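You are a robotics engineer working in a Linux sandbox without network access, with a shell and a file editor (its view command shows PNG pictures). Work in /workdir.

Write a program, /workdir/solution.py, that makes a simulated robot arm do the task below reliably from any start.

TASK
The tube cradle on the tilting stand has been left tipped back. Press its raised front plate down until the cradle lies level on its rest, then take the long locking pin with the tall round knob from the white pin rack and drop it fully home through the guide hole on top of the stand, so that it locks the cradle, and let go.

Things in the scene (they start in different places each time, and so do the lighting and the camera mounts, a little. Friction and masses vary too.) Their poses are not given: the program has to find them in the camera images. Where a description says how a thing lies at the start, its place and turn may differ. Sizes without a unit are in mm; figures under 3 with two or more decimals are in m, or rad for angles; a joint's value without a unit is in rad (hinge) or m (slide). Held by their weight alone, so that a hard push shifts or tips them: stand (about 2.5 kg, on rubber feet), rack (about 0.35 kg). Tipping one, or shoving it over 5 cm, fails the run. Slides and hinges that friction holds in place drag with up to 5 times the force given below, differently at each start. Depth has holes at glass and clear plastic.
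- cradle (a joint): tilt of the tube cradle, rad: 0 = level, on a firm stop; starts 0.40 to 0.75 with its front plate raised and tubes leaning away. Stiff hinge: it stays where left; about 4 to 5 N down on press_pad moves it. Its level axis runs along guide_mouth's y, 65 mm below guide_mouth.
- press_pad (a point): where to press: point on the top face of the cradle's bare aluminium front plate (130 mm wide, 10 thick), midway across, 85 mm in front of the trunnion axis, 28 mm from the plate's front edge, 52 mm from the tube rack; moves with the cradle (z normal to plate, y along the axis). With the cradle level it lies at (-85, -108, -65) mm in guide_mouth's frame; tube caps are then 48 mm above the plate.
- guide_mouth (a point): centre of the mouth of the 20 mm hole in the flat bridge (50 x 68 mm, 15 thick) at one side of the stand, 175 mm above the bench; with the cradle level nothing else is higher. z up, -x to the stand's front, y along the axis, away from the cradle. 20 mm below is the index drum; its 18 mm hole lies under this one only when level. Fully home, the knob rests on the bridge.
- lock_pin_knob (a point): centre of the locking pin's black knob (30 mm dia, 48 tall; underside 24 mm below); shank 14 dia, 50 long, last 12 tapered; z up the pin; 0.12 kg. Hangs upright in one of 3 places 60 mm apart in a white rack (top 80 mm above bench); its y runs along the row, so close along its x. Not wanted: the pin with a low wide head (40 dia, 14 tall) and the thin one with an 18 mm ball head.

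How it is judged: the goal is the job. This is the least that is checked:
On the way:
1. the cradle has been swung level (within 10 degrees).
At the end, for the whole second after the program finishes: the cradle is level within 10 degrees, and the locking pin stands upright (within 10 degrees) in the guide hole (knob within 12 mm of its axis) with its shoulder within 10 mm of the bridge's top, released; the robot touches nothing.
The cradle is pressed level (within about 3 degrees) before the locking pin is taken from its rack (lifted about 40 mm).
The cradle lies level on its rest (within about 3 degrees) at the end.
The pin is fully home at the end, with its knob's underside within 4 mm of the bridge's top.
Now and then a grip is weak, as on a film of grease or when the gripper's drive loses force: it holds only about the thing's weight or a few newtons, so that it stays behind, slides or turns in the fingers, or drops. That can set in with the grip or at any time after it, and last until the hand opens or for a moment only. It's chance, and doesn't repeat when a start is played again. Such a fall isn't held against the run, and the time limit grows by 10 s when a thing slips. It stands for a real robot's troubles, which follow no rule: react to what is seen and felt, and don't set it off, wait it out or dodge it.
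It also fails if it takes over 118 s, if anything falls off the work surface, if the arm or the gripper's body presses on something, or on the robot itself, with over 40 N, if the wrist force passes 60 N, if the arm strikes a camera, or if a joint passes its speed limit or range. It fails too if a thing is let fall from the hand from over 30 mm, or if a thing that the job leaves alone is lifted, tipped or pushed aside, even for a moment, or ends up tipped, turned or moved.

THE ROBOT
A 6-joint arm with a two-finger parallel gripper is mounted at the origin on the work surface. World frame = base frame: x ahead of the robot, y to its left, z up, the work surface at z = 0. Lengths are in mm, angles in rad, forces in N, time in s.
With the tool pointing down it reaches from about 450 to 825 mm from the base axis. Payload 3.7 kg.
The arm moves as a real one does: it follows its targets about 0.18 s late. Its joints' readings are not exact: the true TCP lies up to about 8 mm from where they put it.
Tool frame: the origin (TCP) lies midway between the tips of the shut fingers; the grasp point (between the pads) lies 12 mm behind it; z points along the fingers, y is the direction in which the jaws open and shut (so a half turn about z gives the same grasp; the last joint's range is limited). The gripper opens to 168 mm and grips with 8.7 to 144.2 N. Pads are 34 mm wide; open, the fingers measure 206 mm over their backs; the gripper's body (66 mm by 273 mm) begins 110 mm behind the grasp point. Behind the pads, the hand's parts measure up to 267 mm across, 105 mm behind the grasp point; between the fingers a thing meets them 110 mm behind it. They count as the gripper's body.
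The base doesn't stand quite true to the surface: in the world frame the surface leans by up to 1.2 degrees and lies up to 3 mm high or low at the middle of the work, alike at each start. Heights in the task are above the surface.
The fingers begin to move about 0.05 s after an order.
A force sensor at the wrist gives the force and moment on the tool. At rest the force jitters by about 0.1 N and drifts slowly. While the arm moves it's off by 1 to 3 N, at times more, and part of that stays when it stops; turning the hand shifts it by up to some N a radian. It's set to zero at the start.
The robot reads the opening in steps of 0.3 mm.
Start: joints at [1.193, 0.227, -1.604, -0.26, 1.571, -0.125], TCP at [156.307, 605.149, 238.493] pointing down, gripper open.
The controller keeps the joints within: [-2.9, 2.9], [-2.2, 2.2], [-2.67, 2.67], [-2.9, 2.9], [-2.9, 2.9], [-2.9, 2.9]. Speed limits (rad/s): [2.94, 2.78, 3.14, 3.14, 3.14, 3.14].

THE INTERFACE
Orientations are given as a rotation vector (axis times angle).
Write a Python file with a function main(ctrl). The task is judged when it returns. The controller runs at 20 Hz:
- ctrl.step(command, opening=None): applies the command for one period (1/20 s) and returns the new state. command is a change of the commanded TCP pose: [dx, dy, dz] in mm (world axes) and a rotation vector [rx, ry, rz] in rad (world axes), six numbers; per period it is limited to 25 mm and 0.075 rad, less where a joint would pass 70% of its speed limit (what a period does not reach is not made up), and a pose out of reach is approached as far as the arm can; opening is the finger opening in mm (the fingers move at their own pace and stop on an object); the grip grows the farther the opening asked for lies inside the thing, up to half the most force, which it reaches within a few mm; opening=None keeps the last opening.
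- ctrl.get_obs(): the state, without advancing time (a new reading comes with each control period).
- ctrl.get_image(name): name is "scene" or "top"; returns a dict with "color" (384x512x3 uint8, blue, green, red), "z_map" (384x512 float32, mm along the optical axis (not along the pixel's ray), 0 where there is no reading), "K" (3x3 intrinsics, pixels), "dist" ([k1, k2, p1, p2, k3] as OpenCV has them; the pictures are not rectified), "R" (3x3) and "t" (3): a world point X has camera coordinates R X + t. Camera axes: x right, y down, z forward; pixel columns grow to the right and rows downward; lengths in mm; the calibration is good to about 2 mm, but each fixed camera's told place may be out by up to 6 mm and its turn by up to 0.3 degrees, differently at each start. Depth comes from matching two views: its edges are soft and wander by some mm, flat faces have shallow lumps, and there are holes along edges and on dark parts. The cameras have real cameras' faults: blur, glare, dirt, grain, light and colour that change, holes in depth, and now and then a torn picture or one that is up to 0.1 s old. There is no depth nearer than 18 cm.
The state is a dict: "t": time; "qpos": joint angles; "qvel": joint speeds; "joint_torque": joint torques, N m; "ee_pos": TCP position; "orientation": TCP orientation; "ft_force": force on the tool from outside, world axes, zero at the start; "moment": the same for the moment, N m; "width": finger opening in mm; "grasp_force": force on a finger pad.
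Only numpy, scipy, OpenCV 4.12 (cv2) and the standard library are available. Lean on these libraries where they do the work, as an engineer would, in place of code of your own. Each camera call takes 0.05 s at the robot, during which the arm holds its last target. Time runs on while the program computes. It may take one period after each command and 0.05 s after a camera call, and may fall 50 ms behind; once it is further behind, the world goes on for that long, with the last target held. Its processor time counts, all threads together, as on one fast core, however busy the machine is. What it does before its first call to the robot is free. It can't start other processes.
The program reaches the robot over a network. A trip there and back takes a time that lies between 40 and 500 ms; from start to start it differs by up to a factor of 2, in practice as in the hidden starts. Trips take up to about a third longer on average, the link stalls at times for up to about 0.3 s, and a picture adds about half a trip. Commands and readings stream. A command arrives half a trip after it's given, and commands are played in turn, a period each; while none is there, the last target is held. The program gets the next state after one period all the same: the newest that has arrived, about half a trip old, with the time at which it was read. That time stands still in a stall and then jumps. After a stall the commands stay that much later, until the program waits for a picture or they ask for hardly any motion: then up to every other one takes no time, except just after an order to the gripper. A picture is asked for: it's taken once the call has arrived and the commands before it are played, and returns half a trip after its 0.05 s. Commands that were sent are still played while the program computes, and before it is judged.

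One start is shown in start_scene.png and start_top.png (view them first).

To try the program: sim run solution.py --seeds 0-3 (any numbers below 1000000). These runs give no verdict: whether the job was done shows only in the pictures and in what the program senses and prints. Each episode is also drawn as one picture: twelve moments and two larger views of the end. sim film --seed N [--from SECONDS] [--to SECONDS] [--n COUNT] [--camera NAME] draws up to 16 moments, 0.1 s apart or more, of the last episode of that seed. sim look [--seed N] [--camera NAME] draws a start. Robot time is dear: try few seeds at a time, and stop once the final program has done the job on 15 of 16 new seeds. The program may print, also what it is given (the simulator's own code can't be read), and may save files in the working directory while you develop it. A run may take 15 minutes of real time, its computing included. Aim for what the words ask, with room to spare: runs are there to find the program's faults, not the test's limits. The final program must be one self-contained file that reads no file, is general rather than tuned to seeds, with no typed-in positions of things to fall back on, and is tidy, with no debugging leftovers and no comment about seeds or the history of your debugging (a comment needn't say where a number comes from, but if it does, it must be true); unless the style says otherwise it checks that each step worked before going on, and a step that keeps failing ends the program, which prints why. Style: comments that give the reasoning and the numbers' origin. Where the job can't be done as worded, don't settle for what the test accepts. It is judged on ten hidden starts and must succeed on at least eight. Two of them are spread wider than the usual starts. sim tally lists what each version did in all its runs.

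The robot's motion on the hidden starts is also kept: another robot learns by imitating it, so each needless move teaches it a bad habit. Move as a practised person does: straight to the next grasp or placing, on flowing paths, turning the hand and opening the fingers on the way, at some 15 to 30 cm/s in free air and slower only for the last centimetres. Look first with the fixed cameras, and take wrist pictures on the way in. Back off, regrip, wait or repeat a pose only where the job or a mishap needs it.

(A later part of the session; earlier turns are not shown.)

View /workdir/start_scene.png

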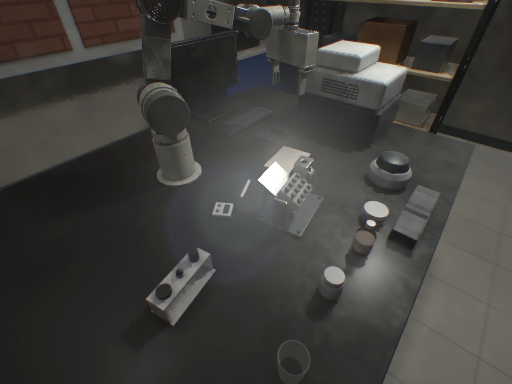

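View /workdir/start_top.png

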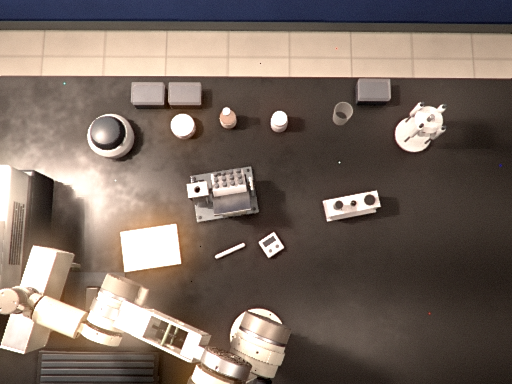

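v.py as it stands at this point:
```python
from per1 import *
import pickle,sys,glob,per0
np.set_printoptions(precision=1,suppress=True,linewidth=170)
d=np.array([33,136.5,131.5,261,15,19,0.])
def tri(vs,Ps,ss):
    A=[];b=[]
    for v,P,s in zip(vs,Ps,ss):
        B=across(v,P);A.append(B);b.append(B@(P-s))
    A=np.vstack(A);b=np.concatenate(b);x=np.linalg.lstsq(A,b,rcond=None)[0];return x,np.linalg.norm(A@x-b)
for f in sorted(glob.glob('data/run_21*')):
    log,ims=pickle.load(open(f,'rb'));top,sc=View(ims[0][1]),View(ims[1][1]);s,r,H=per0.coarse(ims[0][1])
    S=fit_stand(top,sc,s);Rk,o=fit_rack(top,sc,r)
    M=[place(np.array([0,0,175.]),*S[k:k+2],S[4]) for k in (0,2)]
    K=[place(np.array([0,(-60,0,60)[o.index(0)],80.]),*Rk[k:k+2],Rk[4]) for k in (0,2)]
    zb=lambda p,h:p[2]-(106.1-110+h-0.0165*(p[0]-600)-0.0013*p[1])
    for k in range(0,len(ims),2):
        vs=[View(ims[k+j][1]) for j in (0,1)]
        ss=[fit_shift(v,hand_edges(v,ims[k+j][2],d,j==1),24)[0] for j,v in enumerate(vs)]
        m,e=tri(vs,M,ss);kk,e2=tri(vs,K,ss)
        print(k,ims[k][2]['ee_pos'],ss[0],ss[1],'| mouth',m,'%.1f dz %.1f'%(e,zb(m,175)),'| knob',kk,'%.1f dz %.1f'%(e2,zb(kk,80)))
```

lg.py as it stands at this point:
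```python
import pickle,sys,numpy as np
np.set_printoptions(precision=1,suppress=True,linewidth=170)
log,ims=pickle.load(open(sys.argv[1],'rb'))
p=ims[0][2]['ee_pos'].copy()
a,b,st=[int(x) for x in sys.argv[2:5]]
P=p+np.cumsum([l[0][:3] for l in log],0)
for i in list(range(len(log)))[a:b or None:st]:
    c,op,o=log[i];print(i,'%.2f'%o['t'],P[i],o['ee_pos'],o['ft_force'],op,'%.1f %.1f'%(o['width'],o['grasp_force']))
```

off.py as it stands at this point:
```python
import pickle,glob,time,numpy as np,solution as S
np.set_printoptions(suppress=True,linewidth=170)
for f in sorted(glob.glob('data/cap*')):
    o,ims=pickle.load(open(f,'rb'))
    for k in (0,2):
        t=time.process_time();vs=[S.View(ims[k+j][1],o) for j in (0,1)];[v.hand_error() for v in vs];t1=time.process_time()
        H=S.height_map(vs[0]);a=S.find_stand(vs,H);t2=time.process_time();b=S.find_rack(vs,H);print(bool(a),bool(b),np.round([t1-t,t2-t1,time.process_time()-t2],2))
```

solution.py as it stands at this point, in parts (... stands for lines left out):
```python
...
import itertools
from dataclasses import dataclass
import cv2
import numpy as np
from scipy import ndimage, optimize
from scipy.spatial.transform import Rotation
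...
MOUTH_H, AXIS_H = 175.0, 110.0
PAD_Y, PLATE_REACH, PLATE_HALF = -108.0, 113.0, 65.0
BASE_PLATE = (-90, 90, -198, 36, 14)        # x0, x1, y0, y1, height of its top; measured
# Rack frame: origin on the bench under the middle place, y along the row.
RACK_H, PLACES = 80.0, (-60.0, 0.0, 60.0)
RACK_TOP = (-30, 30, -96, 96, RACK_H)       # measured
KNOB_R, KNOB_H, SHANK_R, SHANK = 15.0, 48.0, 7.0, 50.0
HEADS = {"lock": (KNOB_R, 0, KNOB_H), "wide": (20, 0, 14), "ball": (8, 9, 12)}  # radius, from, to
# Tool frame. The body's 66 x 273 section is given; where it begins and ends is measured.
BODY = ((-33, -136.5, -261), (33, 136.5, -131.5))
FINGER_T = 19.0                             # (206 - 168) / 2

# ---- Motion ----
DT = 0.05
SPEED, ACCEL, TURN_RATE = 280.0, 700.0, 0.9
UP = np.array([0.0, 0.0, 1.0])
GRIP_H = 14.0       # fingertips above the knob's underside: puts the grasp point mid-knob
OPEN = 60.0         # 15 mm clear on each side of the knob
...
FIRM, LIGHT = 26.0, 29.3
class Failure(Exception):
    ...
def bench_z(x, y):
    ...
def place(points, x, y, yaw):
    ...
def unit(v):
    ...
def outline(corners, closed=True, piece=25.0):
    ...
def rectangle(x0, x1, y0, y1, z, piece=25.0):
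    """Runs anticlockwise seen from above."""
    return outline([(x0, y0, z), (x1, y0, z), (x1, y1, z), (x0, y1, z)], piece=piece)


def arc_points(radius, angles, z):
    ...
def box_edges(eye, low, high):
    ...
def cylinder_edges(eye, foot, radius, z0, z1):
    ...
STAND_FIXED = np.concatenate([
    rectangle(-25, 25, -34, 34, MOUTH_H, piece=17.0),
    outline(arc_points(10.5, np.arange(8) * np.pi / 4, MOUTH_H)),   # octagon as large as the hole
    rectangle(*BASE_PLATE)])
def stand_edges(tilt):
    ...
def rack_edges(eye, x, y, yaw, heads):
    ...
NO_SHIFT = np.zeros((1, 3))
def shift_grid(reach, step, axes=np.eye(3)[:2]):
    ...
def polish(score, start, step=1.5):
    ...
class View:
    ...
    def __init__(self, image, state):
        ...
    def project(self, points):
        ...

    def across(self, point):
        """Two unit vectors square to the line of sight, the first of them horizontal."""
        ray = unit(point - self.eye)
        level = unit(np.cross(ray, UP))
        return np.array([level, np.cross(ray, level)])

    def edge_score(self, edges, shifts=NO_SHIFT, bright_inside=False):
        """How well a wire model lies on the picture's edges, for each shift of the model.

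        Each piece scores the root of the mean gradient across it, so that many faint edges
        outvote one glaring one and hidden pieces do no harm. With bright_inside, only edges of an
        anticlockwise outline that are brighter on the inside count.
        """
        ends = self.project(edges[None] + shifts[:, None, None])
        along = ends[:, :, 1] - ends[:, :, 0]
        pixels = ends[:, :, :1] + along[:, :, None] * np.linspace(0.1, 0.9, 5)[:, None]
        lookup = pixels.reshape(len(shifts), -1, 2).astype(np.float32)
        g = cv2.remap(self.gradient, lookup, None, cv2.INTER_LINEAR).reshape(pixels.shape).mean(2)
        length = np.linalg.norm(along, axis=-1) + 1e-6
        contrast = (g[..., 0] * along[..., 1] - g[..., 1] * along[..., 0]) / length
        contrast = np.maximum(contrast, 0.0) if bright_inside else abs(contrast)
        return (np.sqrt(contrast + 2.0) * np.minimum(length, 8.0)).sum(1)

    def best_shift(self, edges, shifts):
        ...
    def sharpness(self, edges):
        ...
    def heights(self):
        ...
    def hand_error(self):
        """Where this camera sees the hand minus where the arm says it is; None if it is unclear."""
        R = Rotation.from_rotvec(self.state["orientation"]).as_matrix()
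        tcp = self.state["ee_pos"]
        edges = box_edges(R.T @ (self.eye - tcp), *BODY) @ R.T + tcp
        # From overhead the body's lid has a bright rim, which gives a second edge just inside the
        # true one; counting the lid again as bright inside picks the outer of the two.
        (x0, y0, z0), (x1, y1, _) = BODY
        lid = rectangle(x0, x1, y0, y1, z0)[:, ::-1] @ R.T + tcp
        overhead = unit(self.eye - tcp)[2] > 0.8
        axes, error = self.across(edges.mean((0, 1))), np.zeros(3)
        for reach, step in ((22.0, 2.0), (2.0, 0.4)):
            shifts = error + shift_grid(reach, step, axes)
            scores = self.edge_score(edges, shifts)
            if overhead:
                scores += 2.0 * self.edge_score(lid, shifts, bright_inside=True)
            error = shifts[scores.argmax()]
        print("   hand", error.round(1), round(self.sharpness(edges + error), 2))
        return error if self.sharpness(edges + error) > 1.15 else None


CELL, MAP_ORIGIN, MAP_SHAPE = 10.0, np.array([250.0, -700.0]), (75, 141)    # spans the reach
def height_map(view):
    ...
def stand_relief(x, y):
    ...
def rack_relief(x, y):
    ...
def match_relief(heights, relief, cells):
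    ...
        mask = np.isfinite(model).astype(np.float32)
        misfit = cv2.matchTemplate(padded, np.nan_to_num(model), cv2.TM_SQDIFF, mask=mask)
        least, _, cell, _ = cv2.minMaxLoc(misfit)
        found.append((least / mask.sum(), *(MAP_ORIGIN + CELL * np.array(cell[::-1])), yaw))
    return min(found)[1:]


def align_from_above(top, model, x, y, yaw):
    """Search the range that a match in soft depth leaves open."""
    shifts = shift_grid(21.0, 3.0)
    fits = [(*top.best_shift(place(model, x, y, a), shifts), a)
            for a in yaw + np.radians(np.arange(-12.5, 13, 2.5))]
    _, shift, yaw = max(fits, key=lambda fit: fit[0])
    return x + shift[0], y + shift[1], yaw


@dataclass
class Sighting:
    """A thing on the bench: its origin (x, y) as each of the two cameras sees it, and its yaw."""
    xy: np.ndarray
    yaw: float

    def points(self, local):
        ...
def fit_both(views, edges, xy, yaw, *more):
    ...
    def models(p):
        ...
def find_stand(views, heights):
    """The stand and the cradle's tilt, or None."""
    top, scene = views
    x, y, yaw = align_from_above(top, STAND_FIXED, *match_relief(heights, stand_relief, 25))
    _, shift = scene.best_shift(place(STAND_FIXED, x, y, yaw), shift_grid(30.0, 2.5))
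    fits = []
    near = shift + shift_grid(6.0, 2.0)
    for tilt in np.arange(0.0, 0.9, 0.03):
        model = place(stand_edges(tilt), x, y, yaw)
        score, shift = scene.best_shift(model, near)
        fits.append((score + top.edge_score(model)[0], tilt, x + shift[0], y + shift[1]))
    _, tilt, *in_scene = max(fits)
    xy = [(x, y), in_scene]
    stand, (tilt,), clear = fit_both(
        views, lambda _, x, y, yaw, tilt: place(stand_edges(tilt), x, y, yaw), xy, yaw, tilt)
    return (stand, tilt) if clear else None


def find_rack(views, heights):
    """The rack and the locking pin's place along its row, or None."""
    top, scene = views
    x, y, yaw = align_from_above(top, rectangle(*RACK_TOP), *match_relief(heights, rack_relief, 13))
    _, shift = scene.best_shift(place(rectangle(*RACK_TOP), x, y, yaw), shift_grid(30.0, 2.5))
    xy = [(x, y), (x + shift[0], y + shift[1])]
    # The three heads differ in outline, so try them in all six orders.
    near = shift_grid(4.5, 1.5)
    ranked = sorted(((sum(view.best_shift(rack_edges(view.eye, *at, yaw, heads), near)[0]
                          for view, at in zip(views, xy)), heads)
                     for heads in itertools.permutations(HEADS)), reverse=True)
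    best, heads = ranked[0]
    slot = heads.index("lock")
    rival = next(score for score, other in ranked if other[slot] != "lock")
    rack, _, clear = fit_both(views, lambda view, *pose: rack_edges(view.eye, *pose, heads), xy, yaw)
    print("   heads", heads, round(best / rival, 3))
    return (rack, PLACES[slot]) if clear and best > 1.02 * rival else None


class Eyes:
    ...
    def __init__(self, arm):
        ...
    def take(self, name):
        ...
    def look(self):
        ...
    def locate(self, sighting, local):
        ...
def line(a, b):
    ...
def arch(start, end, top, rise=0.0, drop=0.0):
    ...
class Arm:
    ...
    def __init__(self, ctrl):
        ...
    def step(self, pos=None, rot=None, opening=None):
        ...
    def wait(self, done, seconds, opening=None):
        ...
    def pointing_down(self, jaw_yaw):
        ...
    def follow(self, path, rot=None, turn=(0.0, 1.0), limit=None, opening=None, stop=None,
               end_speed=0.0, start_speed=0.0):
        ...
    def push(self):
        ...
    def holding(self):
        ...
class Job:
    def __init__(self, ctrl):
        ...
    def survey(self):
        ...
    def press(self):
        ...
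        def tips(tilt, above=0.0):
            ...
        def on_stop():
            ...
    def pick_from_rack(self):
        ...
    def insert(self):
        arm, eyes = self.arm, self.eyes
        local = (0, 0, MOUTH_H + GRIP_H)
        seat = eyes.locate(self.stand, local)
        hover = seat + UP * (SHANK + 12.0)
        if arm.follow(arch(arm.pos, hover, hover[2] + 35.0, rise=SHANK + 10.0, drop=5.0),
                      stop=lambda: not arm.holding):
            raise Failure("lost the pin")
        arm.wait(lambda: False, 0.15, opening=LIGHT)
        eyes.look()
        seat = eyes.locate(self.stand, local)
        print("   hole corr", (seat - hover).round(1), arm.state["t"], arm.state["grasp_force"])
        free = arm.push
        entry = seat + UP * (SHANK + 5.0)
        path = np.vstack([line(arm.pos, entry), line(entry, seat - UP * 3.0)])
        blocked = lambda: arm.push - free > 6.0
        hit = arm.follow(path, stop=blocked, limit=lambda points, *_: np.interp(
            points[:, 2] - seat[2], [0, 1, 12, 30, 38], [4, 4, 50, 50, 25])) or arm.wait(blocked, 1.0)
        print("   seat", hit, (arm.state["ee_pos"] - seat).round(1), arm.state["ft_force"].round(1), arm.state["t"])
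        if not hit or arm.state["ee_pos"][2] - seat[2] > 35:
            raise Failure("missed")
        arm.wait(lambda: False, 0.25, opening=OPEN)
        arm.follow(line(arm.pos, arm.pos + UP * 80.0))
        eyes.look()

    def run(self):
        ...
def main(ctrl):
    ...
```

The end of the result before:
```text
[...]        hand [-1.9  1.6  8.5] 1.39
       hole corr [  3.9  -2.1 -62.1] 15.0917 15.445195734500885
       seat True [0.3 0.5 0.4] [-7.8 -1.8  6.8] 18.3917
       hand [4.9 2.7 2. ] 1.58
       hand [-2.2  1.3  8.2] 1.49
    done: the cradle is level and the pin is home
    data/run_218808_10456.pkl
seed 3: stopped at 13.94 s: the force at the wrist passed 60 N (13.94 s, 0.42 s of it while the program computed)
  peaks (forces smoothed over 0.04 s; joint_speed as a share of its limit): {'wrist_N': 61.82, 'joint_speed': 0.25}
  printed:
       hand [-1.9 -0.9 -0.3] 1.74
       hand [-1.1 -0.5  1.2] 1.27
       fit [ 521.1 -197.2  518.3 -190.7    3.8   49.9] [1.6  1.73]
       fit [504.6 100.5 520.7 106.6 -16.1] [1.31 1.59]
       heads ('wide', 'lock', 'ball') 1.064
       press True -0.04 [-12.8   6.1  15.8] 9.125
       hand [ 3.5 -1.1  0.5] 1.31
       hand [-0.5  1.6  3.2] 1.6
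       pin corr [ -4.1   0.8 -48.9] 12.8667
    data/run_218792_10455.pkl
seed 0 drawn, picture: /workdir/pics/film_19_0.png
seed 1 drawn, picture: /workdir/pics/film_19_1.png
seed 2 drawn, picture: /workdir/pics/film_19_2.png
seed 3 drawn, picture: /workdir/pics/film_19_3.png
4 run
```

```bash
cd /workdir; cat > v.py <<'E'
import pickle,sys,numpy as np,cv2,solution as S
from scipy.spatial.transform import Rotation
out=[]
for f in sys.argv[1:]:
    log,ims=pickle.load(open(f,'rb'))
    for n,im,o,i in ims[0:6:2]:
        v=S.View(im,o);e=v.hand_error();e=np.zeros(3) if e is None else e
        R=Rotation.from_rotvec(o['orientation']).as_matrix();E=S.box_edges(R.T@(v.eye-o['ee_pos']),*S.BODY)@R.T+o['ee_pos']+e
        uv=v.project(E);c=uv.reshape(-1,2).mean(0);K=6
        col=cv2.undistort(im['color'],im['K'],np.array(im['dist']))
        a=cv2.warpAffine(col,np.array([[K,0,200-c[0]*K],[0,K,350-c[1]*K]]),(400,700),flags=cv2.INTER_CUBIC)
        for p in ((uv-c)*K+[200,350]).reshape(-1,2): cv2.circle(a,tuple(np.rint(p).astype(int)),2,(0,0,255),-1)
        out.append(a)
out=[o for k,o in enumerate(out) if k%3]
cv2.imwrite('a.png',np.vstack([np.hstack(out[0::2]),np.hstack(out[1::2])]))
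E
python3 v.py data/run_218808_10453.pkl data/run_218807_10457.pkl data/run_218808_10456.pkl; python3 lg.py data/run_218808_10456.pkl -100 0 2
```

View /workdir/a.png

```text
   hand [4.9 4.7 2. ] 1.66
   hand [7.3 3.3 1.7] 1.5
   hand [-8.7  8.3 -1.7] 1.09
   hand [-6.  10.4  4.7] 1.67
   hand [-3.8 14.   2.1] 1.46
   hand [-1.8 13.8 -0.7] 1.47
   hand [4.9 4.4 1.7] 1.81
   hand [11.4  3.4  2.6] 1.39
   hand [6.8 5.1 3. ] 1.62
221 13.34 [556.2 305.2 278.5] [563.  166.2 284.5] [ 0.2 -0.2 -2. ] None 28.9 71.7
223 13.44 [555.  333.1 275.8] [561.7 194.2 284.7] [ 0.   0.3 -1.5] None 28.9 71.7
225 13.49 [553.8 359.7 271.6] [561.  208.2 284.6] [ 0.2  0.1 -1.2] None 28.9 71.7
227 13.57 [553.  379.7 266. ] [560.  231.6 284.3] [-0.2 -0.6 -1.7] None 28.9 71.7
229 13.74 [552.5 391.4 259.1] [558.  278.3 282.7] [-0.  -1.4 -2.1] None 28.9 71.7
231 13.83 [552.3 394.5 250.9] [556.9 303.9 281. ] [-0.1 -1.  -0.8] None 28.9 71.7
233 13.91 [552.3 394.5 247.4] [556.  324.9 279.1] [ 0.   0.1 -0.5] None 28.9 71.7
235 14.03 [552.3 394.5 247.4] [554.  357.  273.3] [-0.   0.8 -0.9] 29.3 28.9 71.7
237 15.18 [552.7 394.3 246.8] [552.5 394.6 248. ] [-0.2  0.1 -1.3] None 29.8 15.4
239 15.28 [553.9 393.6 244.6] [552.5 394.6 247.9] [-0.2  0.  -1.1] None 29.8 15.4
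241 15.35 [555.  393.  242.5] [552.5 394.6 247.9] [-0.3  0.  -1.4] None 29.8 15.4
243 15.47 [556.2 392.4 240.4] [552.4 394.6 247.9] [-0. -0. -1.] None 29.8 15.4
245 15.55 [556.3 392.3 238. ] [552.4 394.6 247.9] [-0.1 -0.  -1.1] None 29.8 15.4
247 15.68 [556.3 392.3 235.5] [552.8 394.8 247.3] [ 0.2  0.2 -0.8] None 29.8 15.4
249 15.78 [556.3 392.3 233. ] [553.5 394.6 245.4] [-0.3  0.3 -0.7] None 29.8 15.4
251 15.89 [556.3 392.3 230.5] [554.8 393.6 242.8] [ 0.2  0.2 -0.8] None 29.8 15.4
253 15.96 [556.3 392.3 228. ] [555.5 393.1 241.3] [ 0.6 -0.  -0.5] None 29.8 15.4
255 16.08 [556.3 392.3 225.5] [556.2 392.5 238.4] [-0.2 -0.  -0.8] None 29.8 15.4
257 16.18 [556.3 392.3 223. ] [556.3 392.5 236.1] [ 0.1 -0.1 -1. ] None 29.8 15.4
259 16.26 [556.3 392.3 220. ] [556.3 392.5 234.4] [ 0.2 -0.3 -1.4] None 29.8 15.4
261 16.38 [556.3 392.3 215.8] [556.3 392.5 231.3] [-0.1 -0.4 -0.9] None 29.8 15.4
263 16.49 [556.3 392.3 210.8] [556.3 392.5 228.5] [ 0.3 -0.6 -1.2] None 29.8 15.4
265 16.58 [556.3 392.3 205.9] [556.3 392.5 226.2] [-0.  -0.1 -1. ] None 29.8 15.4
267 16.67 [556.3 392.3 200.9] [556.4 392.5 224.1] [ 0.  -0.2 -1.6] None 29.8 15.4
269 16.78 [556.3 392.3 196. ] [556.4 392.6 220.6] [-0.5 -0.8 -1.1] None 29.8 15.5
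271 16.79 [556.3 392.3 192.4] [556.4 392.6 220.3] [-0.2 -0.7 -1. ] None 29.8 15.5
273 16.98 [556.3 392.3 190. ] [556.4 392.5 212.1] [ 0.3 -0.4 -1.3] None 29.8 15.5
275 17.09 [556.3 392.3 188.4] [556.3 392.5 206.2] [ 0.   0.2 -1.2] None 29.8 15.5
277 17.17 [556.3 392.3 187.4] [556.1 392.3 202.9] [-1.7 -0.7 -1.5] None 29.8 15.7
279 17.25 [556.3 392.3 186.7] [556.2 392.5 200.3] [-1.5 -0.6 -0.7] None 29.8 16.0
281 17.37 [556.3 392.3 186.2] [556.3 392.5 196. ] [-2.1 -0.2 -0.6] None 29.8 16.0
283 17.48 [556.3 392.3 185.8] [556.1 392.5 192.3] [-2.  -1.3 -1.7] None 29.8 16.0
285 17.58 [556.3 392.3 185.4] [556.2 392.5 190. ] [-2.4 -1.2 -0.7] None 29.8 16.1
287 17.68 [556.3 392.3 185. ] [556.2 392.5 188.7] [-3.  -1.1 -0.6] None 29.8 16.3
289 17.77 [556.3 392.3 184.6] [556.3 392.6 187.9] [-3.5 -1.  -0.7] None 29.8 16.4
291 17.88 [556.3 392.3 184.2] [556.3 392.6 187.2] [-3.9 -1.  -0.3] None 29.8 16.5
293 17.98 [556.3 392.3 183.8] [556.3 392.6 186.7] [-4.2 -1.1  0. ] None 29.8 16.5
295 18.04 [556.3 392.3 183.4] [556.3 392.6 186.4] [-4.3 -1.3 -0.1] None 29.8 16.5
297 18.12 [556.3 392.3 183. ] [556.3 392.6 186.1] [-4.2 -0.9  0.1] None 29.8 16.5
299 18.23 [556.3 392.3 182.7] [556.4 392.6 185.7] [-5.2 -1.5  3.3] None 29.8 16.8
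301 18.39 [556.3 392.3 182.5] [556.6 392.8 185.7] [-7.8 -1.8  6.8] None 29.8 17.4
303 18.47 [556.3 392.3 182.5] [556.7 392.9 185.6] [-8.9 -2.3  9.3] 60.0 29.8 17.6
305 18.57 [556.3 392.3 182.5] [556.8 393.1 185.6] [-10.2  -2.7  11.2] 60.0 29.8 18.1
307 18.65 [556.3 392.3 183.4] [556.9 393.2 185.6] [-11.2  -3.2  13.6] None 29.8 18.3
309 18.74 [556.3 392.3 189.9] [557.1 393.3 185.5] [-12.   -3.3  15.6] None 29.8 18.7
311 18.88 [556.3 392.3 202.9] [557.1 393.  184.4] [ 0.   0.1 -0.1] None 39.3 0.0
313 18.97 [556.3 392.3 222.5] [556.7 392.7 183.4] [-0.   0.4 -0.3] None 51.6 0.0
315 18.97 [556.3 392.3 242.1] [556.7 392.7 183.4] [-0.   0.4 -0.3] None 51.6 0.0
317 19.18 [556.3 392.3 255.2] [555.7 392.1 182.9] [-0.1  0.1 -1.6] None 59.9 0.0
319 19.25 [556.3 392.3 261.7] [555.2 391.9 185.3] [-0.4 -0.6 -1.6] None 59.9 0.0
```

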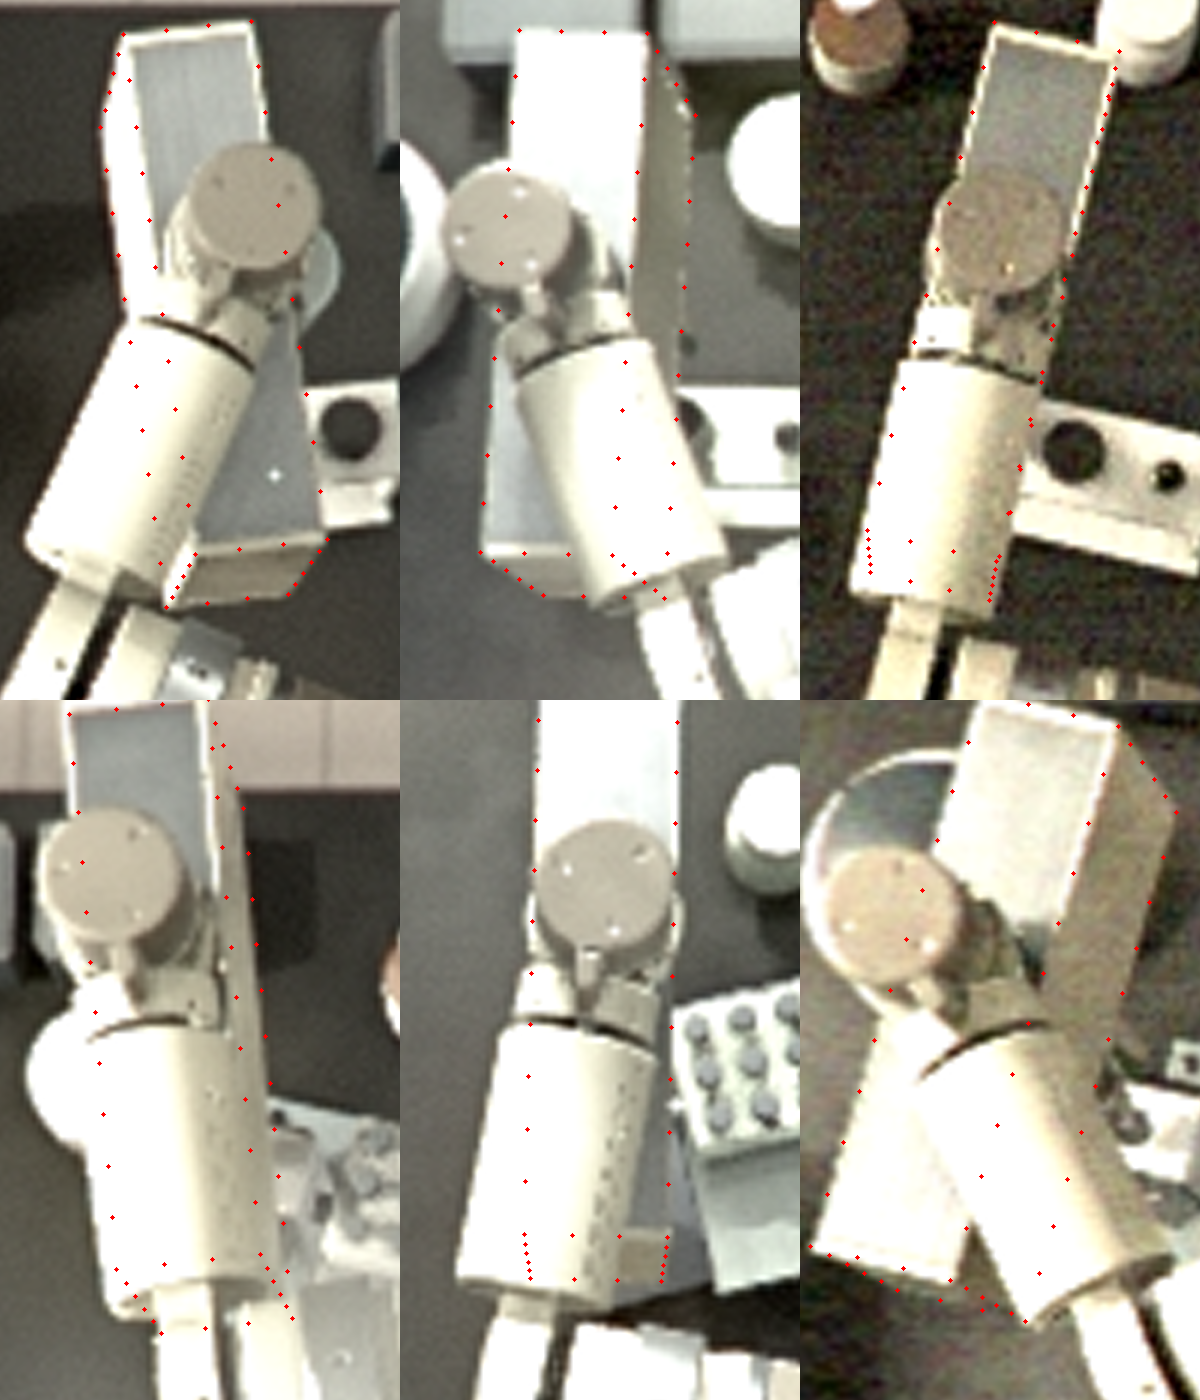

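```bash
cd /workdir; cat > v.py <<'E'
import pickle,sys,glob,numpy as np,cv2,solution as S,io,contextlib
np.set_printoptions(precision=1,suppress=True,linewidth=170)
rows=[]
for f in sorted(glob.glob('data/run_218[178]*')):
    log,ims=pickle.load(open(f,'rb'))
    for n,im,o,i in ims[0::2]:
        v=S.View(im,o)
        with contextlib.redirect_stdout(io.StringIO()): e=v.hand_error()
        if e is None: continue
        best=[]
        for r in (29,30,31,32,33,34,35):
            E=S.outline(S.arc_points(r/np.cos(np.pi/16)**.67,np.arange(16)*np.pi/8,420))+o['ee_pos']+e
            sc,sh=v.best_shift(E,S.shift_grid(20,1));best.append((sc/r,r,*sh[:2]))
        b=max(best);ray=(o['ee_pos']+[0,0,420]-v.eye);ray=ray[:2]/-ray[2]
        rows.append([*b,*ray,*o['ee_pos']])
A=np.array(rows);print(np.c_[A[:,:4],A[:,6:]])
M=np.zeros((2*len(A),3));M[0::2,0]=A[:,4];M[1::2,0]=A[:,5];M[0::2,1]=1;M[1::2,2]=1;y=A[:,2:4].ravel();k=np.ones(len(y),bool)
for th in (8,5,3,3):
    c=np.linalg.lstsq(M[k],y[k],rcond=None)[0];k=abs(M@c-y)<th
print(c,k.mean(),(y-M@c).reshape(-1,2).T)
E
python3 v.py
```

```text
[[   9.9   29.    -2.   -20.   156.2  605.   238. ]
 [  11.8   29.   -12.     3.   521.2 -157.3  230.8]
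 [  10.3   32.   -18.     6.   507.5 -160.6  109.6]
 [  10.6   29.   -14.   -11.   604.8  320.7  141.4]
 [  10.8   29.   -14.   -11.   604.7  320.6   91.9]
 [  10.9   29.   -14.   -12.   604.6  320.6   91.8]
 [  12.1   29.   -15.   -12.   604.6  320.6  265.6]
 [  11.6   29.   -14.    -1.   565.6  -36.4  255. ]
 [  12.2   29.     1.   -20.   156.2  605.   238. ]
 [  14.5   29.   -10.    -9.   474.2  306.   242.5]
 [  12.2   30.   -12.    -9.   453.4  310.1  110.2]
 [  10.5   35.   -20.     1.   576.8  -35.7  141.6]
 [   9.6   35.   -20.     1.   576.6  -35.7   92. ]
 [   9.5   35.   -20.     0.   576.4  -35.7   91.8]
 [  10.7   35.   -20.    -1.   576.5  -35.7  265.7]
 [  13.4   29.   -14.   -11.   558.1  398.   255.9]
 [  15.2   29.     1.   -20.   156.2  605.   238. ]
 [  11.5   30.   -17.    -1.   582.2  117.3  235.1]
 [   9.6   29.   -16.    -3.   565.4  120.7  108.3]
 [  10.1   29.   -15.     8.   631.3 -269.8  140.4]
 [   9.9   29.   -14.     9.   631.2 -269.8   90.9]
 [   9.5   29.   -14.     9.   631.3 -269.8   90.9]
 [  11.    29.   -15.     8.   631.1 -269.7  264.6]
 [  11.7   29.   -19.    -5.   671.   207.6  253.7]
 [  17.6   29.     2.   -19.   156.2  605.   238. ]
 [  12.4   29.    -9.    10.   451.5 -304.7  226.3]
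 [  11.3   29.    -8.    10.   440.4 -305.1  109.4]
 [  11.5   30.   -16.     0.   524.8  100.3  142.5]
 [  11.5   30.   -15.     0.   524.6  100.2   92.9]
 [  11.3   30.   -15.     1.   524.4  100.3   92.7]
 [  13.3   30.   -16.     0.   524.4  100.2  266.7]
 [  11.2   29.   -11.     7.   520.9 -194.1  255.6]
 [  17.6   29.     2.   -19.   156.2  605.   238. ]
 [  11.7   30.   -15.     0.   514.2  105.5  142.6]
 [   9.9   29.    -2.   -20.   156.2  605.   238. ]
 [  11.    30.   -14.   -12.   608.7  316.3  141.3]
 [  10.4   29.   -17.     2.   566.6  -42.1  248.7]
 [  10.7   29.   -17.     2.   565.4  -42.6  262.9]
 [  10.1   29.     1.   -20.   156.2  605.   238. ]
 [   9.6   29.   -16.     6.   670.  -227.3  140.8]
 [  12.2   29.     1.   -20.   156.2  605.   238. ]
 [  10.    35.   -20.     1.   576.4  -40.9  141.7]
 [  12.6   29.   -14.   -11.   553.2  393.8  249.5]
 [  12.6   30.   -16.    -9.   556.7  392.6  261.9]]
[-39.6  -2.    1. ] 0.8295454545454546 [[-1.5  0.8 -6.7  0.6  0.1  0.1  1.   0.5  1.2  0.9 -2.7 -6.7 -7.1 -7.1 -5.4 -0.2  1.5 -2.2 -3.   0.4  0.9  0.9  1.8 -1.   1.7  0.6  0.5 -4.7 -4.  -4.  -3.7  1.1  1.7
  -4.  -1.5  0.7 -2.5 -2.4  0.9  0.3  1.2 -6.7 -0.4 -2.2]
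 [-0.  -2.7  0.7 -1.5 -1.9 -2.9 -1.3 -2.6 -0.7  0.3 -0.6 -1.1 -1.  -2.  -3.2  1.6  0.4  3.   0.6 -0.4  0.9  0.9 -1.2  2.1  0.9 -0.5  0.3  2.7  2.5  3.5  3.1  0.   0.9
   2.8 -0.  -2.6  0.2  0.2  0.7 -1.3 -0.7 -1.2  1.4  3.5]]
```

```bash
cd /workdir; sed -i 's/,420/,384/g; s/(29,30,31,32,33,34,35)/(27,28,29,30,31,32,33)/; s/shift_grid(20,1)/shift_grid(12,.5)/' v.py; python3 v.py
```

```text
[[  10.5   29.    -3.    -4.5  156.2  605.   238. ]
 [  11.6   29.    -3.5    0.5  521.2 -157.3  230.8]
 [  10.3   28.    -3.     0.5  507.5 -160.6  109.6]
 [  10.2   30.    -3.5   -1.   604.8  320.7  141.4]
 [  10.6   29.    -3.    -2.   604.7  320.6   91.9]
 [  10.7   29.    -3.5   -2.5  604.6  320.6   91.8]
 [  11.7   30.    -2.5   -1.   604.6  320.6  265.6]
 [  11.5   29.    -3.5   -1.   565.6  -36.4  255. ]
 [  11.9   30.    -1.    -1.5  156.2  605.   238. ]
 [  14.2   30.    -2.5    0.   474.2  306.   242.5]
 [  11.9   30.    -5.5    0.   453.4  310.1  110.2]
 [   9.4   30.   -12.     7.5  576.8  -35.7  141.6]
 [   9.2   31.    -9.     6.   576.6  -35.7   92. ]
 [   9.1   31.    -9.     6.   576.4  -35.7   91.8]
 [   9.9   30.    -8.5    5.5  576.5  -35.7  265.7]
 [  13.    30.    -3.5    1.   558.1  398.   255.9]
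 [  14.8   30.    -0.5   -1.5  156.2  605.   238. ]
 [  11.2   30.    -3.5    2.   582.2  117.3  235.1]
 [   9.3   30.    -7.     1.5  565.4  120.7  108.3]
 [   9.8   29.    -3.5    2.   631.3 -269.8  140.4]
 [   9.6   30.    -3.     2.5  631.2 -269.8   90.9]
 [   9.3   30.    -3.     2.5  631.3 -269.8   90.9]
 [  10.7   30.    -2.5    1.   631.1 -269.7  264.6]
 [  11.4   30.    -5.     2.   671.   207.6  253.7]
 [  17.1   30.    -0.5   -1.   156.2  605.   238. ]
 [  12.1   30.    -2.5    2.   451.5 -304.7  226.3]
 [  11.    30.    -1.5    2.   440.4 -305.1  109.4]
 [  11.3   31.    -8.5    3.5  524.8  100.3  142.5]
 [  11.2   31.    -7.     3.5  524.6  100.2   92.9]
 [  11.1   30.    -6.     3.5  524.4  100.3   92.7]
 [  12.9   31.    -7.5    3.5  524.4  100.2  266.7]
 [  10.9   29.    -2.5    2.   520.9 -194.1  255.6]
 [  17.1   30.    -0.5   -1.   156.2  605.   238. ]
 [  11.4   30.    -6.     2.5  514.2  105.5  142.6]
 [  10.5   29.    -3.    -4.5  156.2  605.   238. ]
 [  10.7   31.    -3.    -2.5  608.7  316.3  141.3]
 [  10.4   28.    -5.    -0.5  566.6  -42.1  248.7]
 [  10.5   28.    -5.5   -2.5  565.4  -42.6  262.9]
 [  10.5   28.    -0.5   -4.5  156.2  605.   238. ]
 [   9.4   29.    -4.     0.5  670.  -227.3  140.8]
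 [  11.9   30.    -1.    -1.5  156.2  605.   238. ]
 [   9.5   31.    -8.     5.   576.4  -40.9  141.7]
 [  12.3   30.    -4.     1.   553.2  393.8  249.5]
 [  12.2   31.    -5.5    3.   556.7  392.6  261.9]]
[-6.2 -2.   1.2] 0.8181818181818182 [[-1.2  0.2  0.5  0.5  0.9  0.4  1.7  0.5  0.8  0.9 -2.3 -8.2 -5.3 -5.3 -4.5  0.3  1.3  0.5 -3.3  0.6  1.   1.   1.8 -0.5  1.2  0.7  1.5 -5.  -3.6 -2.6 -3.9  1.1  1.2
  -2.6 -1.2  1.  -1.1 -1.5  1.2  0.2  0.8 -4.2 -0.2 -1.7]
 [-2.5 -1.4 -1.4 -0.6 -1.6 -2.1 -0.4 -2.3  0.4  0.4  0.2  6.1  4.6  4.6  4.1  1.9  0.6  1.6  1.  -0.3  0.2  0.2 -1.5  2.   1.  -0.7 -0.5  2.9  2.8  2.8  2.9 -0.1  1.
   1.9 -2.5 -2.1 -1.8 -3.8 -2.4 -1.7  0.4  3.6  1.8  3.9]]
```

```bash
cd /workdir; python3 - <<'E'
s=open('solution.py').read()
a=s.index('        # From overhead the body\'s lid');b=s.index('        print("   hand"')
s=s[:a]+'''        if unit(self.eye - tcp)[2] > 0.8:
            # From overhead the wrist hides much of the body, but shows its own round cap. That is
            # counted three times, to weigh as much as the body's longer edges.
            cap = outline(arc_points(CAP_R, np.arange(16) * np.pi / 8, CAP_Z)) @ R.T + tcp
            edges = np.concatenate([edges, cap, cap, cap])
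        axes, error = self.across(edges.mean((0, 1))), np.zeros(3)
        for reach, step in ((22.0, 2.0), (2.0, 0.4)):
            _, error = self.best_shift(edges, error + shift_grid(reach, step, axes))
'''+s[b:]
s=s.replace("FINGER_T = 19.0 ","CAP_R, CAP_Z = 30.3, -375.0                 # the round cap on top of the wrist; measured\nFINGER_T = 19.0 ")
s=s.replace(''', bright_inside=False):''','):').replace(''' With bright_inside, only edges of an
        anticlockwise outline that are brighter on the inside count.''','').replace('''        contrast = np.maximum(contrast, 0.0) if bright_inside else abs(contrast)
''','').replace("np.sqrt(contrast + 2.0)","np.sqrt(abs(contrast) + 2.0)").replace('''    """Runs anticlockwise seen from above."""
''','')
a=s.index('def align_from_above');b=s.index('@dataclass')
s=s[:a]+'''def align(view, score, x, y, yaws, reach):
    """The best (x, y, yaw) by score(view, x, y, yaw, shifts), within reach of a rough pose."""
    shifts = shift_grid(reach, 3.0)
    scores = np.array([score(view, x, y, yaw, shifts) for yaw in yaws])
    i, j = np.unravel_index(scores.argmax(), scores.shape)
    return x + shifts[j, 0], y + shifts[j, 1], yaws[i]


def align_both(views, score, x, y, yaw):
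    """From a match in soft depth to a rough (x, y) in each view and a common yaw."""
    x, y, yaw = align(views[0], score, x, y, yaw + np.radians(np.arange(-12, 13, 3)), 21.0)
    return [(x, y), align(views[1], score, x, y, [yaw], 30.0)[:2]], yaw


'''+s[b:]
s=s.replace('''    x, y, yaw = align_from_above(top, STAND_FIXED, *match_relief(heights, stand_relief, 25))
    _, shift = scene.best_shift(place(STAND_FIXED, x, y, yaw), shift_grid(30.0, 2.5))
    fits = []
    near = shift + shift_grid(6.0, 2.0)
''','''
    def score(view, x, y, yaw, shifts):
        return view.edge_score(place(STAND_FIXED, x, y, yaw), shifts)

    ((x, y), in_scene), yaw = align_both(views, score, *match_relief(heights, stand_relief, 25))
    # In the oblique view a change of tilt looks much like a shift, so search the two together.
    fits = []
    near = shift_grid(8.0, 2.0) + [in_scene[0] - x, in_scene[1] - y, 0.0]
''')
s=s.replace('''    top, scene = views
    x, y, yaw = align_from_above(top, rectangle(*RACK_TOP), *match_relief(heights, rack_relief, 13))
    _, shift = scene.best_shift(place(rectangle(*RACK_TOP), x, y, yaw), shift_grid(30.0, 2.5))
    xy = [(x, y), (x + shift[0], y + shift[1])]
''','''    def score(view, x, y, yaw, shifts):
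        # The top's outline alone could settle on the foot plate's edge; the heads prevent that.
        feet = place([(0, s, RACK_H) for s in PLACES], x, y, yaw)
        return view.edge_score(place(rectangle(*RACK_TOP), x, y, yaw), shifts) + 1.5 * sum(
            np.max([view.edge_score(cylinder_edges(view.eye, foot, *head), shifts)
                    for head in HEADS.values()], axis=0) for foot in feet)

    xy, yaw = align_both(views, score, *match_relief(heights, rack_relief, 13))
''')
open('solution.py','w').write(s)
# dev: probe the hole's true centre
s=s.replace('''        arm.wait(lambda: False, 0.25, opening=OPEN)
''','''        arm.step(seat + UP * 3); arm.wait(lambda: False, 0.8, opening=FIRM)
        c = arm.pos.copy(); ax = arm.rot.as_matrix().T
        for d in (ax[1], ax[0]):
            got = []
            for sg in (1, -1):
                f0 = arm.state["ft_force"] @ d if sg == 1 else f0
                f0 = 0.0
                h = arm.follow(line(arm.pos, c + sg * d * 8), limit=lambda *_: 3.0, stop=lambda: sg * (arm.state["ft_force"] @ d) < -3.0)
                got.append((arm.state["ee_pos"] - seat) @ d)
                arm.follow(line(arm.pos, c))
            c = c + d * (np.mean(got) - (c - seat) @ d)
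            print("   probe", d.round(2), np.round(got, 1))
        print("   GT", (c - seat).round(1), "abs", c.round(1))
        arm.follow(line(arm.pos, c - UP * 2))
        arm.wait(lambda: False, 0.25, opening=OPEN)
''')
open('probe.py','w').write(s+open('rec.txt').read())
E
OMP_NUM_THREADS=1 python3 off.py | grep -v "hand\|heads" | awk 'NR%6<4 && NR%6>0';  sim run probe.py --seeds 2-9 | tee probe.log
```

```text
   fit [562.1 -29.8 567.8 -41.1  22.2  55.5] [1.6  1.72]
   fit [602.4 327.8 606.7 321.1  -4.4] [1.59 1.36]
True True [0.21 0.61 0.5 ]
   fit [563.3 397.9 549.8 406.6 -21.1  69.7] [1.64 1.34]
   fit [569.3 -96.1 555.  -90.5 -22.2] [1.64 1.7 ]
True True [0.09 0.4  0.39]
   fit [ 521.1 -197.4  518.1 -190.7    3.9   48.9] [1.6  1.73]
   fit [525.7  98.5 520.9 106.6 -16.7] [1.62 1.59]
True True [0.08 0.33 0.31]
   fit [694.5 192.4 683.1 199.6 -25.5  63.1] [1.59 1.4 ]
   fit [ 681.9 -281.9  670.8 -281.8   10.7] [1.56 1.81]
True True [0.2  0.51 0.44]
   fit [671.7 205.1 669.3 214.5 -22.4  63.3] [1.64 1.43]
   fit [ 621.6 -330.6  620.4 -327.1  -16.3] [1.6  1.97]
True True [0.16 0.58 0.74]
   fit [ 643.7 -135.8  645.  -135.2  -11.7   69.1] [1.58 1.84]
   fit [694.9 209.8 691.2 213.8 -22.9] [1.63 1.52]
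True True [0.15 0.59 0.76]
   fit [557.2 282.7 557.5 293.   -6.8  46.2] [1.55 1.35]
   fit [ 589.3 -223.   586.8 -214.7   -8.5] [1.66 1.82]
True True [0.14 0.5  0.66]
   fit [527.5 -50.2 522.5 -44.7 -14.4  60.9] [1.63 1.62]
   fit [539.2 264.1 533.8 275.3  16.3] [1.68 1.47]
True True [0.11 0.54 0.6 ]
seed 2: ran (30.57 s, 1.67 s of it while the program computed)
  peaks (forces smoothed over 0.04 s; joint_speed as a share of its limit): {'wrist_N': 28.93, 'joint_speed': 0.27}
  printed:
       hand [4.4 5.1 2.2] 1.7
       hand [0.1 2.  8.2] 1.27
       fit [563.3 397.9 549.9 406.7 -21.1  69.7] [1.64 1.34]
       fit [569.3 -96.1 555.  -90.5 -22.2] [1.64 1.7 ]
       heads ('ball', 'wide', 'lock') 1.097
       press True 0.2 [-9.5 -2.6 10.5] 7.8667
       hand [11.4  3.4  2.8] 1.29
       hand [-0.6  4.2  5.7] 1.66
       pin corr [ -5.3   2.6 -48.9] 11.1667
       grip [ 0.2 -0.5 -1. ] 28.857999999999997 12.5083
       hand [6.1 6.  3.4] 1.47
       hand [-2.   1.7  8.9] 1.4
       hole corr [  4.4  -3.  -62.1] 16.1583 15.477633029222488
       seat True [-0.1  0.9  0.3] [-10.   -1.    6.5] 19.5667
       probe [ 0.98 -0.22  0.  ] [-0.5 -4.9]
       probe [ 0.22  0.98 -0.  ] [ 0.9 -4.5]
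       GT [-3.1 -1.2  3. ] abs [553.9 390.  188.3]
       hand [5.4 2.7 2.2] 1.45
       hand [-2.2  1.2  8.2] 1.49
    done: the cradle is level and the pin is home
    data/run_219068_13884.pkl
seed 3: ran (36.45 s, 1.74 s of it while the program computed)
  peaks (forces smoothed over 0.04 s; joint_speed as a share of its limit): {'wrist_N': 41.62, 'joint_speed': 0.29}
  printed:
       hand [-2.5  0.5  0.3] 1.76
       hand [-1.1 -0.5  1.2] 1.27
       fit [ 521.  -197.4  518.2 -190.7    3.8   49.3] [1.6  1.73]
       fit [525.6  98.4 520.9 106.7 -16.6] [1.63 1.59]
       heads ('wide', 'lock', 'ball') 1.097
       press True -0.05 [-13.    6.1  16. ] 10.3333
       hand [ 4.  -0.6  0.8] 1.33
       hand [-0.3  1.9  3.6] 1.55
       pin corr [ -5.1   1.6 -48.9] 14.0583
       grip [ 0.1  0.4 -1.6] 28.857999999999997 15.6
       hand [ 3.7 -2.2  1.1] 1.44
       hand [0.1 3.5 4.3] 1.64
       hole corr [ -0.5   0.4 -62. ] 19.0583 12.418210431933403
       seat True [ 0.5 -0.2  3.3] [-1.5  0.4  4.8] 21.6833
       probe [ 0.99 -0.17  0.  ] [ 1.8 -3.5]
       probe [0.17 0.99 0.  ] [ 6.7 -6.6]
       GT [-0.8  0.2  3. ] abs [ 516.9 -194.6  189.7]
       hand [ 1.3 -1.7  0.5] 1.42
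       hand [0.3 3.3 4. ] 1.65
    done: the cradle is level and the pin is home
    data/run_219091_13886.pkl
seed 4: ran (36.63 s, 1.98 s of it while the program computed)
  peaks (forces smoothed over 0.04 s; joint_speed as a share of its limit): {'wrist_N': 27.26, 'joint_speed': 0.22}
  printed:
       hand [-3.7  2.   1. ] 1.77
       hand [-2.1  1.  10.2] 1.25
       fit [671.6 205.1 669.  214.3 -22.4  63.4] [1.64 1.42]
       fit [ 621.5 -330.6  620.4 -327.   -16.2] [1.6  1.97]
       heads ('wide', 'ball', 'lock') 1.106
       press True 0.21 [-6.1  0.7  8.4] 8.475
       hand [-2.2  0.7 -0.8] 1.49
       hand [-4.3  7.3  9.6] 1.5
       pin corr [ -1.9  -0.8 -49. ] 12.1667
       grip [ 0.4  0.3 -0.8] 28.857999999999997 13.7
       hand [-3.6  4.  -0.6] 1.33
       hand [-3.6  2.1  9.1] 1.64
       hole corr [  1.7  -2.9 -62. ] 17.75 14.218689277768135
       seat True [0.6 0.2 1. ] [-1.2  0.2  5.6] 20.9333
       probe [ 0.99 -0.16  0.  ] [ 2.6 -4.8]
       probe [ 0.16  0.99 -0.  ] [ 7.  -6.7]
       GT [-1.1  0.3  3. ] abs [674.9 201.7 186.6]
       hand [-6.   4.6 -1.3] 1.37
       hand [-3.7  2.1  9.9] 1.58
    done: the cradle is level and the pin is home
    data/run_219089_13891.pkl
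seed 5: ran (32.82 s, 1.51 s of it while the program computed)
  peaks (forces smoothed over 0.04 s; joint_speed as a share of its limit): {'wrist_N': 27.25, 'joint_speed': 0.22}
  printed:
       hand [0.2 2.6 1.2] 1.61
       hand [-3.5 -0.6  7.5] 1.41
       fit [ 643.8 -135.6  645.  -135.3  -11.7   69. ] [1.58 1.84]
       fit [694.4 209.2 692.6 215.  -22.7] [1.63 1.49]
       heads ('lock', 'wide', 'ball') 1.074
       press True -0.06 [-6.1  6.5 10.7] 9.4583
       hand [1.9 2.7 0.9] 1.5
       hand [0.7 3.1 5.3] 1.6
       pin corr [ -3.3  -0.7 -48.9] 13.0083
       grip [ 0.4 -0.2 -1.3] 28.857999999999997 14.4167
       hand [3.2 2.8 0.8] 1.32
       hand [1.  4.2 5.2] 1.76
       hole corr [ -1.2  -0.1 -62. ] 17.7917 15.12572318315506
       seat True [0.4 0.1 0.8] [-0.9 -0.1  5.4] 20.8833
       probe [ 0.97 -0.22  0.  ] [4.4 0.1]
       probe [0.22 0.97 0.  ] [ 4.2 -1.6]
       GT [2.5 0.7 3. ] abs [ 644.1 -137.3  187.6]
       hand [-0.5  3.5 -0.5] 1.33
       hand [1.1 4.1 5.3] 1.83
    done: the cradle is level and the pin is home
    data/run_219062_13893.pkl
seed 6: ran (32.52 s, 0.87 s of it while the program computed)
  peaks (forces smoothed over 0.04 s; joint_speed as a share of its limit): {'wrist_N': 28.62, 'joint_speed': 0.24}
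  printed:
       hand [-7.6 -0.8  0. ] 1.61
       hand [-3.1 -0.4  6.7] 1.3
       fit [557.2 282.7 557.5 293.   -6.8  46.2] [1.55 1.35]
       fit [ 589.3 -223.   586.8 -214.7   -8.5] [1.66 1.82]
       heads ('ball', 'wide', 'lock') 1.089
       press True 0.35 [-14.   -2.2  17.7] 7.4333
       hand [3.1 1.9 0.6] 1.46
       hand [0.9 5.8 4.6] 1.49
       pin corr [ -9.5  -2.  -48.8] 11.2667
       grip [-0.2 -0.3 -1.6] 28.857999999999997 12.85
       hand [-2.5  2.  -0.1] 1.48
       hand [-2.4  1.6  8.1] 1.56
       hole corr [  5.5  -0.1 -62.1] 17.05 14.522451907396317
       seat True [0.2 0.4 1.1] [-8.3 -2.   5.1] 20.325
       probe [ 1.   -0.09  0.  ] [ 0.  -3.5]
       probe [ 0.09  1.   -0.  ] [ 1.2 -4.2]
       GT [-1.9 -1.4  3. ] abs [559.9 280.2 188.4]
       hand [-5.8  1.  -1.2] 1.47
       hand [-2.3  1.5  8.1] 1.49
    done: the cradle is level and the pin is home
    data/run_219159_15136.pkl
seed 7: ran (32.87 s, 1.12 s of it while the program computed)
  peaks (forces smoothed over 0.04 s; joint_speed as a share of its limit): {'wrist_N': 29.93, 'joint_speed': 0.25}
  printed:
       hand [-5.6  0.1  0.2] 1.76
       hand [1.3 2.5 7.9] 1.3
       fit [527.4 -50.2 522.5 -44.6 -14.3  61. ] [1.63 1.62]
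       fit [539.2 264.1 533.8 275.3  16.3] [1.68 1.47]
       heads ('wide', 'lock', 'ball') 1.081
       press True 0.42 [-12.8   3.1  17.4] 8.8583
       hand [-0.9  4.   0.6] 1.53
       hand [0.8 3.2 6.7] 1.65
       pin corr [ -2.   -2.5 -49. ] 12.7333
       grip [-0.4 -0.2 -1.3] 28.857999999999997 14.2167
       hand [0.6 2.4 0.1] 1.41
       hand [0.1 3.1 6.4] 1.74
       hole corr [ -1.    1.7 -62. ] 17.575 15.80666497349739
       seat True [0.6 0.1 1. ] [-0.9  0.2  4.8] 20.8
       probe [0.99 0.16 0.  ] [ 2.6 -1.8]
       probe [-0.16  0.99  0.  ] [ 2.8 -3. ]
       GT [ 0.4 -0.   3. ] abs [527.1 -52.8 189.4]
       hand [-2.2  2.2 -0.6] 1.4
       hand [0.3 3.  6.4] 1.64
    done: the cradle is level and the pin is home
    data/run_219162_15139.pkl
seed 8: ran (30.69 s, 1.77 s of it while the program computed)
  peaks (forces smoothed over 0.04 s; joint_speed as a share of its limit): {'wrist_N': 28.8, 'joint_speed': 0.27}
  printed:
       hand [-0.2  1.8  0.8] 1.54
       hand [ 5.9  3.5 -2.8] 1.27
       fit [583.  291.3 590.1 291.9  13.8  51.1] [1.6  1.39]
       fit [ 641.8 -284.7  644.  -281.3   -6.9] [1.58 1.96]
       heads ('ball', 'wide', 'lock') 1.126
       press True 0.3 [-6.5 -1.2  9.9] 7.6583
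       hand [ 4.4 -1.4  1.5] 1.53
       hand [3.1 7.  4. ] 1.43
       pin corr [ -4.    2.8 -48.9] 11.4833
       grip [ 0.7  0.3 -0.8] 28.857999999999997 12.975
       hand [ 3.6 -0.1  0.9] 1.47
       hand [4.  1.8 0.4] 1.52
       hole corr [  1.3  -0.8 -62. ] 17.2167 14.102725759148598
       seat True [0.4 0.2 1.3] [-5.4 -3.4  4.9] 20.3333
       probe [ 1.   -0.07  0.  ] [-0.1 -3.1]
       probe [0.07 1.   0.  ] [-0.2 -5.2]
       GT [-1.8 -2.6  3. ] abs [580.2 289.7 188. ]
       hand [-0.5  0.1 -0.1] 1.46
       hand [3.6 1.7 0.4] 1.48
    done: the cradle is level and the pin is home
    data/run_219190_15398.pkl
seed 9: ran (33.98 s, 1.25 s of it while the program computed)
  peaks (forces smoothed over 0.04 s; joint_speed as a share of its limit): {'wrist_N': 34.39, 'joint_speed': 0.28}
  printed:
       hand [6.1 4.8 2. ] 1.66
       hand [-5.2 -0.9 11.8] 1.34
       fit [ 4.918e+02 -3.200e+00  4.795e+02  4.000e-01  1.300e+01  7.170e+01] [1.7  1.58]
       fit [521.2 258.3 503.5 267.9  21.2] [1.58 1.43]
       heads ('ball', 'wide', 'lock') 1.059
       press True 0.5 [-13.4   2.3  17. ] 9.4
       hand [8.1 6.1 3. ] 1.36
       hand [-3.1  2.8 10.1] 1.38
       pin corr [ -2.6  -1.7 -49. ] 13.3333
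       grip [-0.1 -0.2 -1.2] 28.857999999999997 14.7417
       hand [7.9 5.6 1.7] 1.45
       hand [-2.5  1.7  7.9] 1.79
       hole corr [  0.1   0.5 -62. ] 18.3583 15.312557816505432
       seat True [0.7 0.1 0.8] [-1.9  0.2  6.6] 21.6083
       probe [0.98 0.21 0.  ] [ 1.6 -2.5]
       probe [-0.21  0.98  0.  ] [ 2.1 -3.5]
       GT [-0.3 -0.8  3. ] abs [484.8  -8.5 190. ]
       hand [5.6 5.1 1.2] 1.43
       hand [-2.6  1.3  8. ] 1.79
    done: the cradle is level and the pin is home
    data/run_219207_15402.pkl
seed 2 drawn, picture: /workdir/pics/film_27_2.png
seed 3 drawn, picture: /workdir/pics/film_27_3.png
seed 4 drawn, picture: /workdir/pics/film_27_4.png
seed 5 drawn, picture: /workdir/pics/film_27_5.png
seed 6 drawn, picture: /workdir/pics/film_27_6.png
seed 7 drawn, picture: /workdir/pics/film_27_7.png
seed 8 drawn, picture: /workdir/pics/film_27_8.png
seed 9 drawn, picture: /workdir/pics/film_27_9.png
8 run
```

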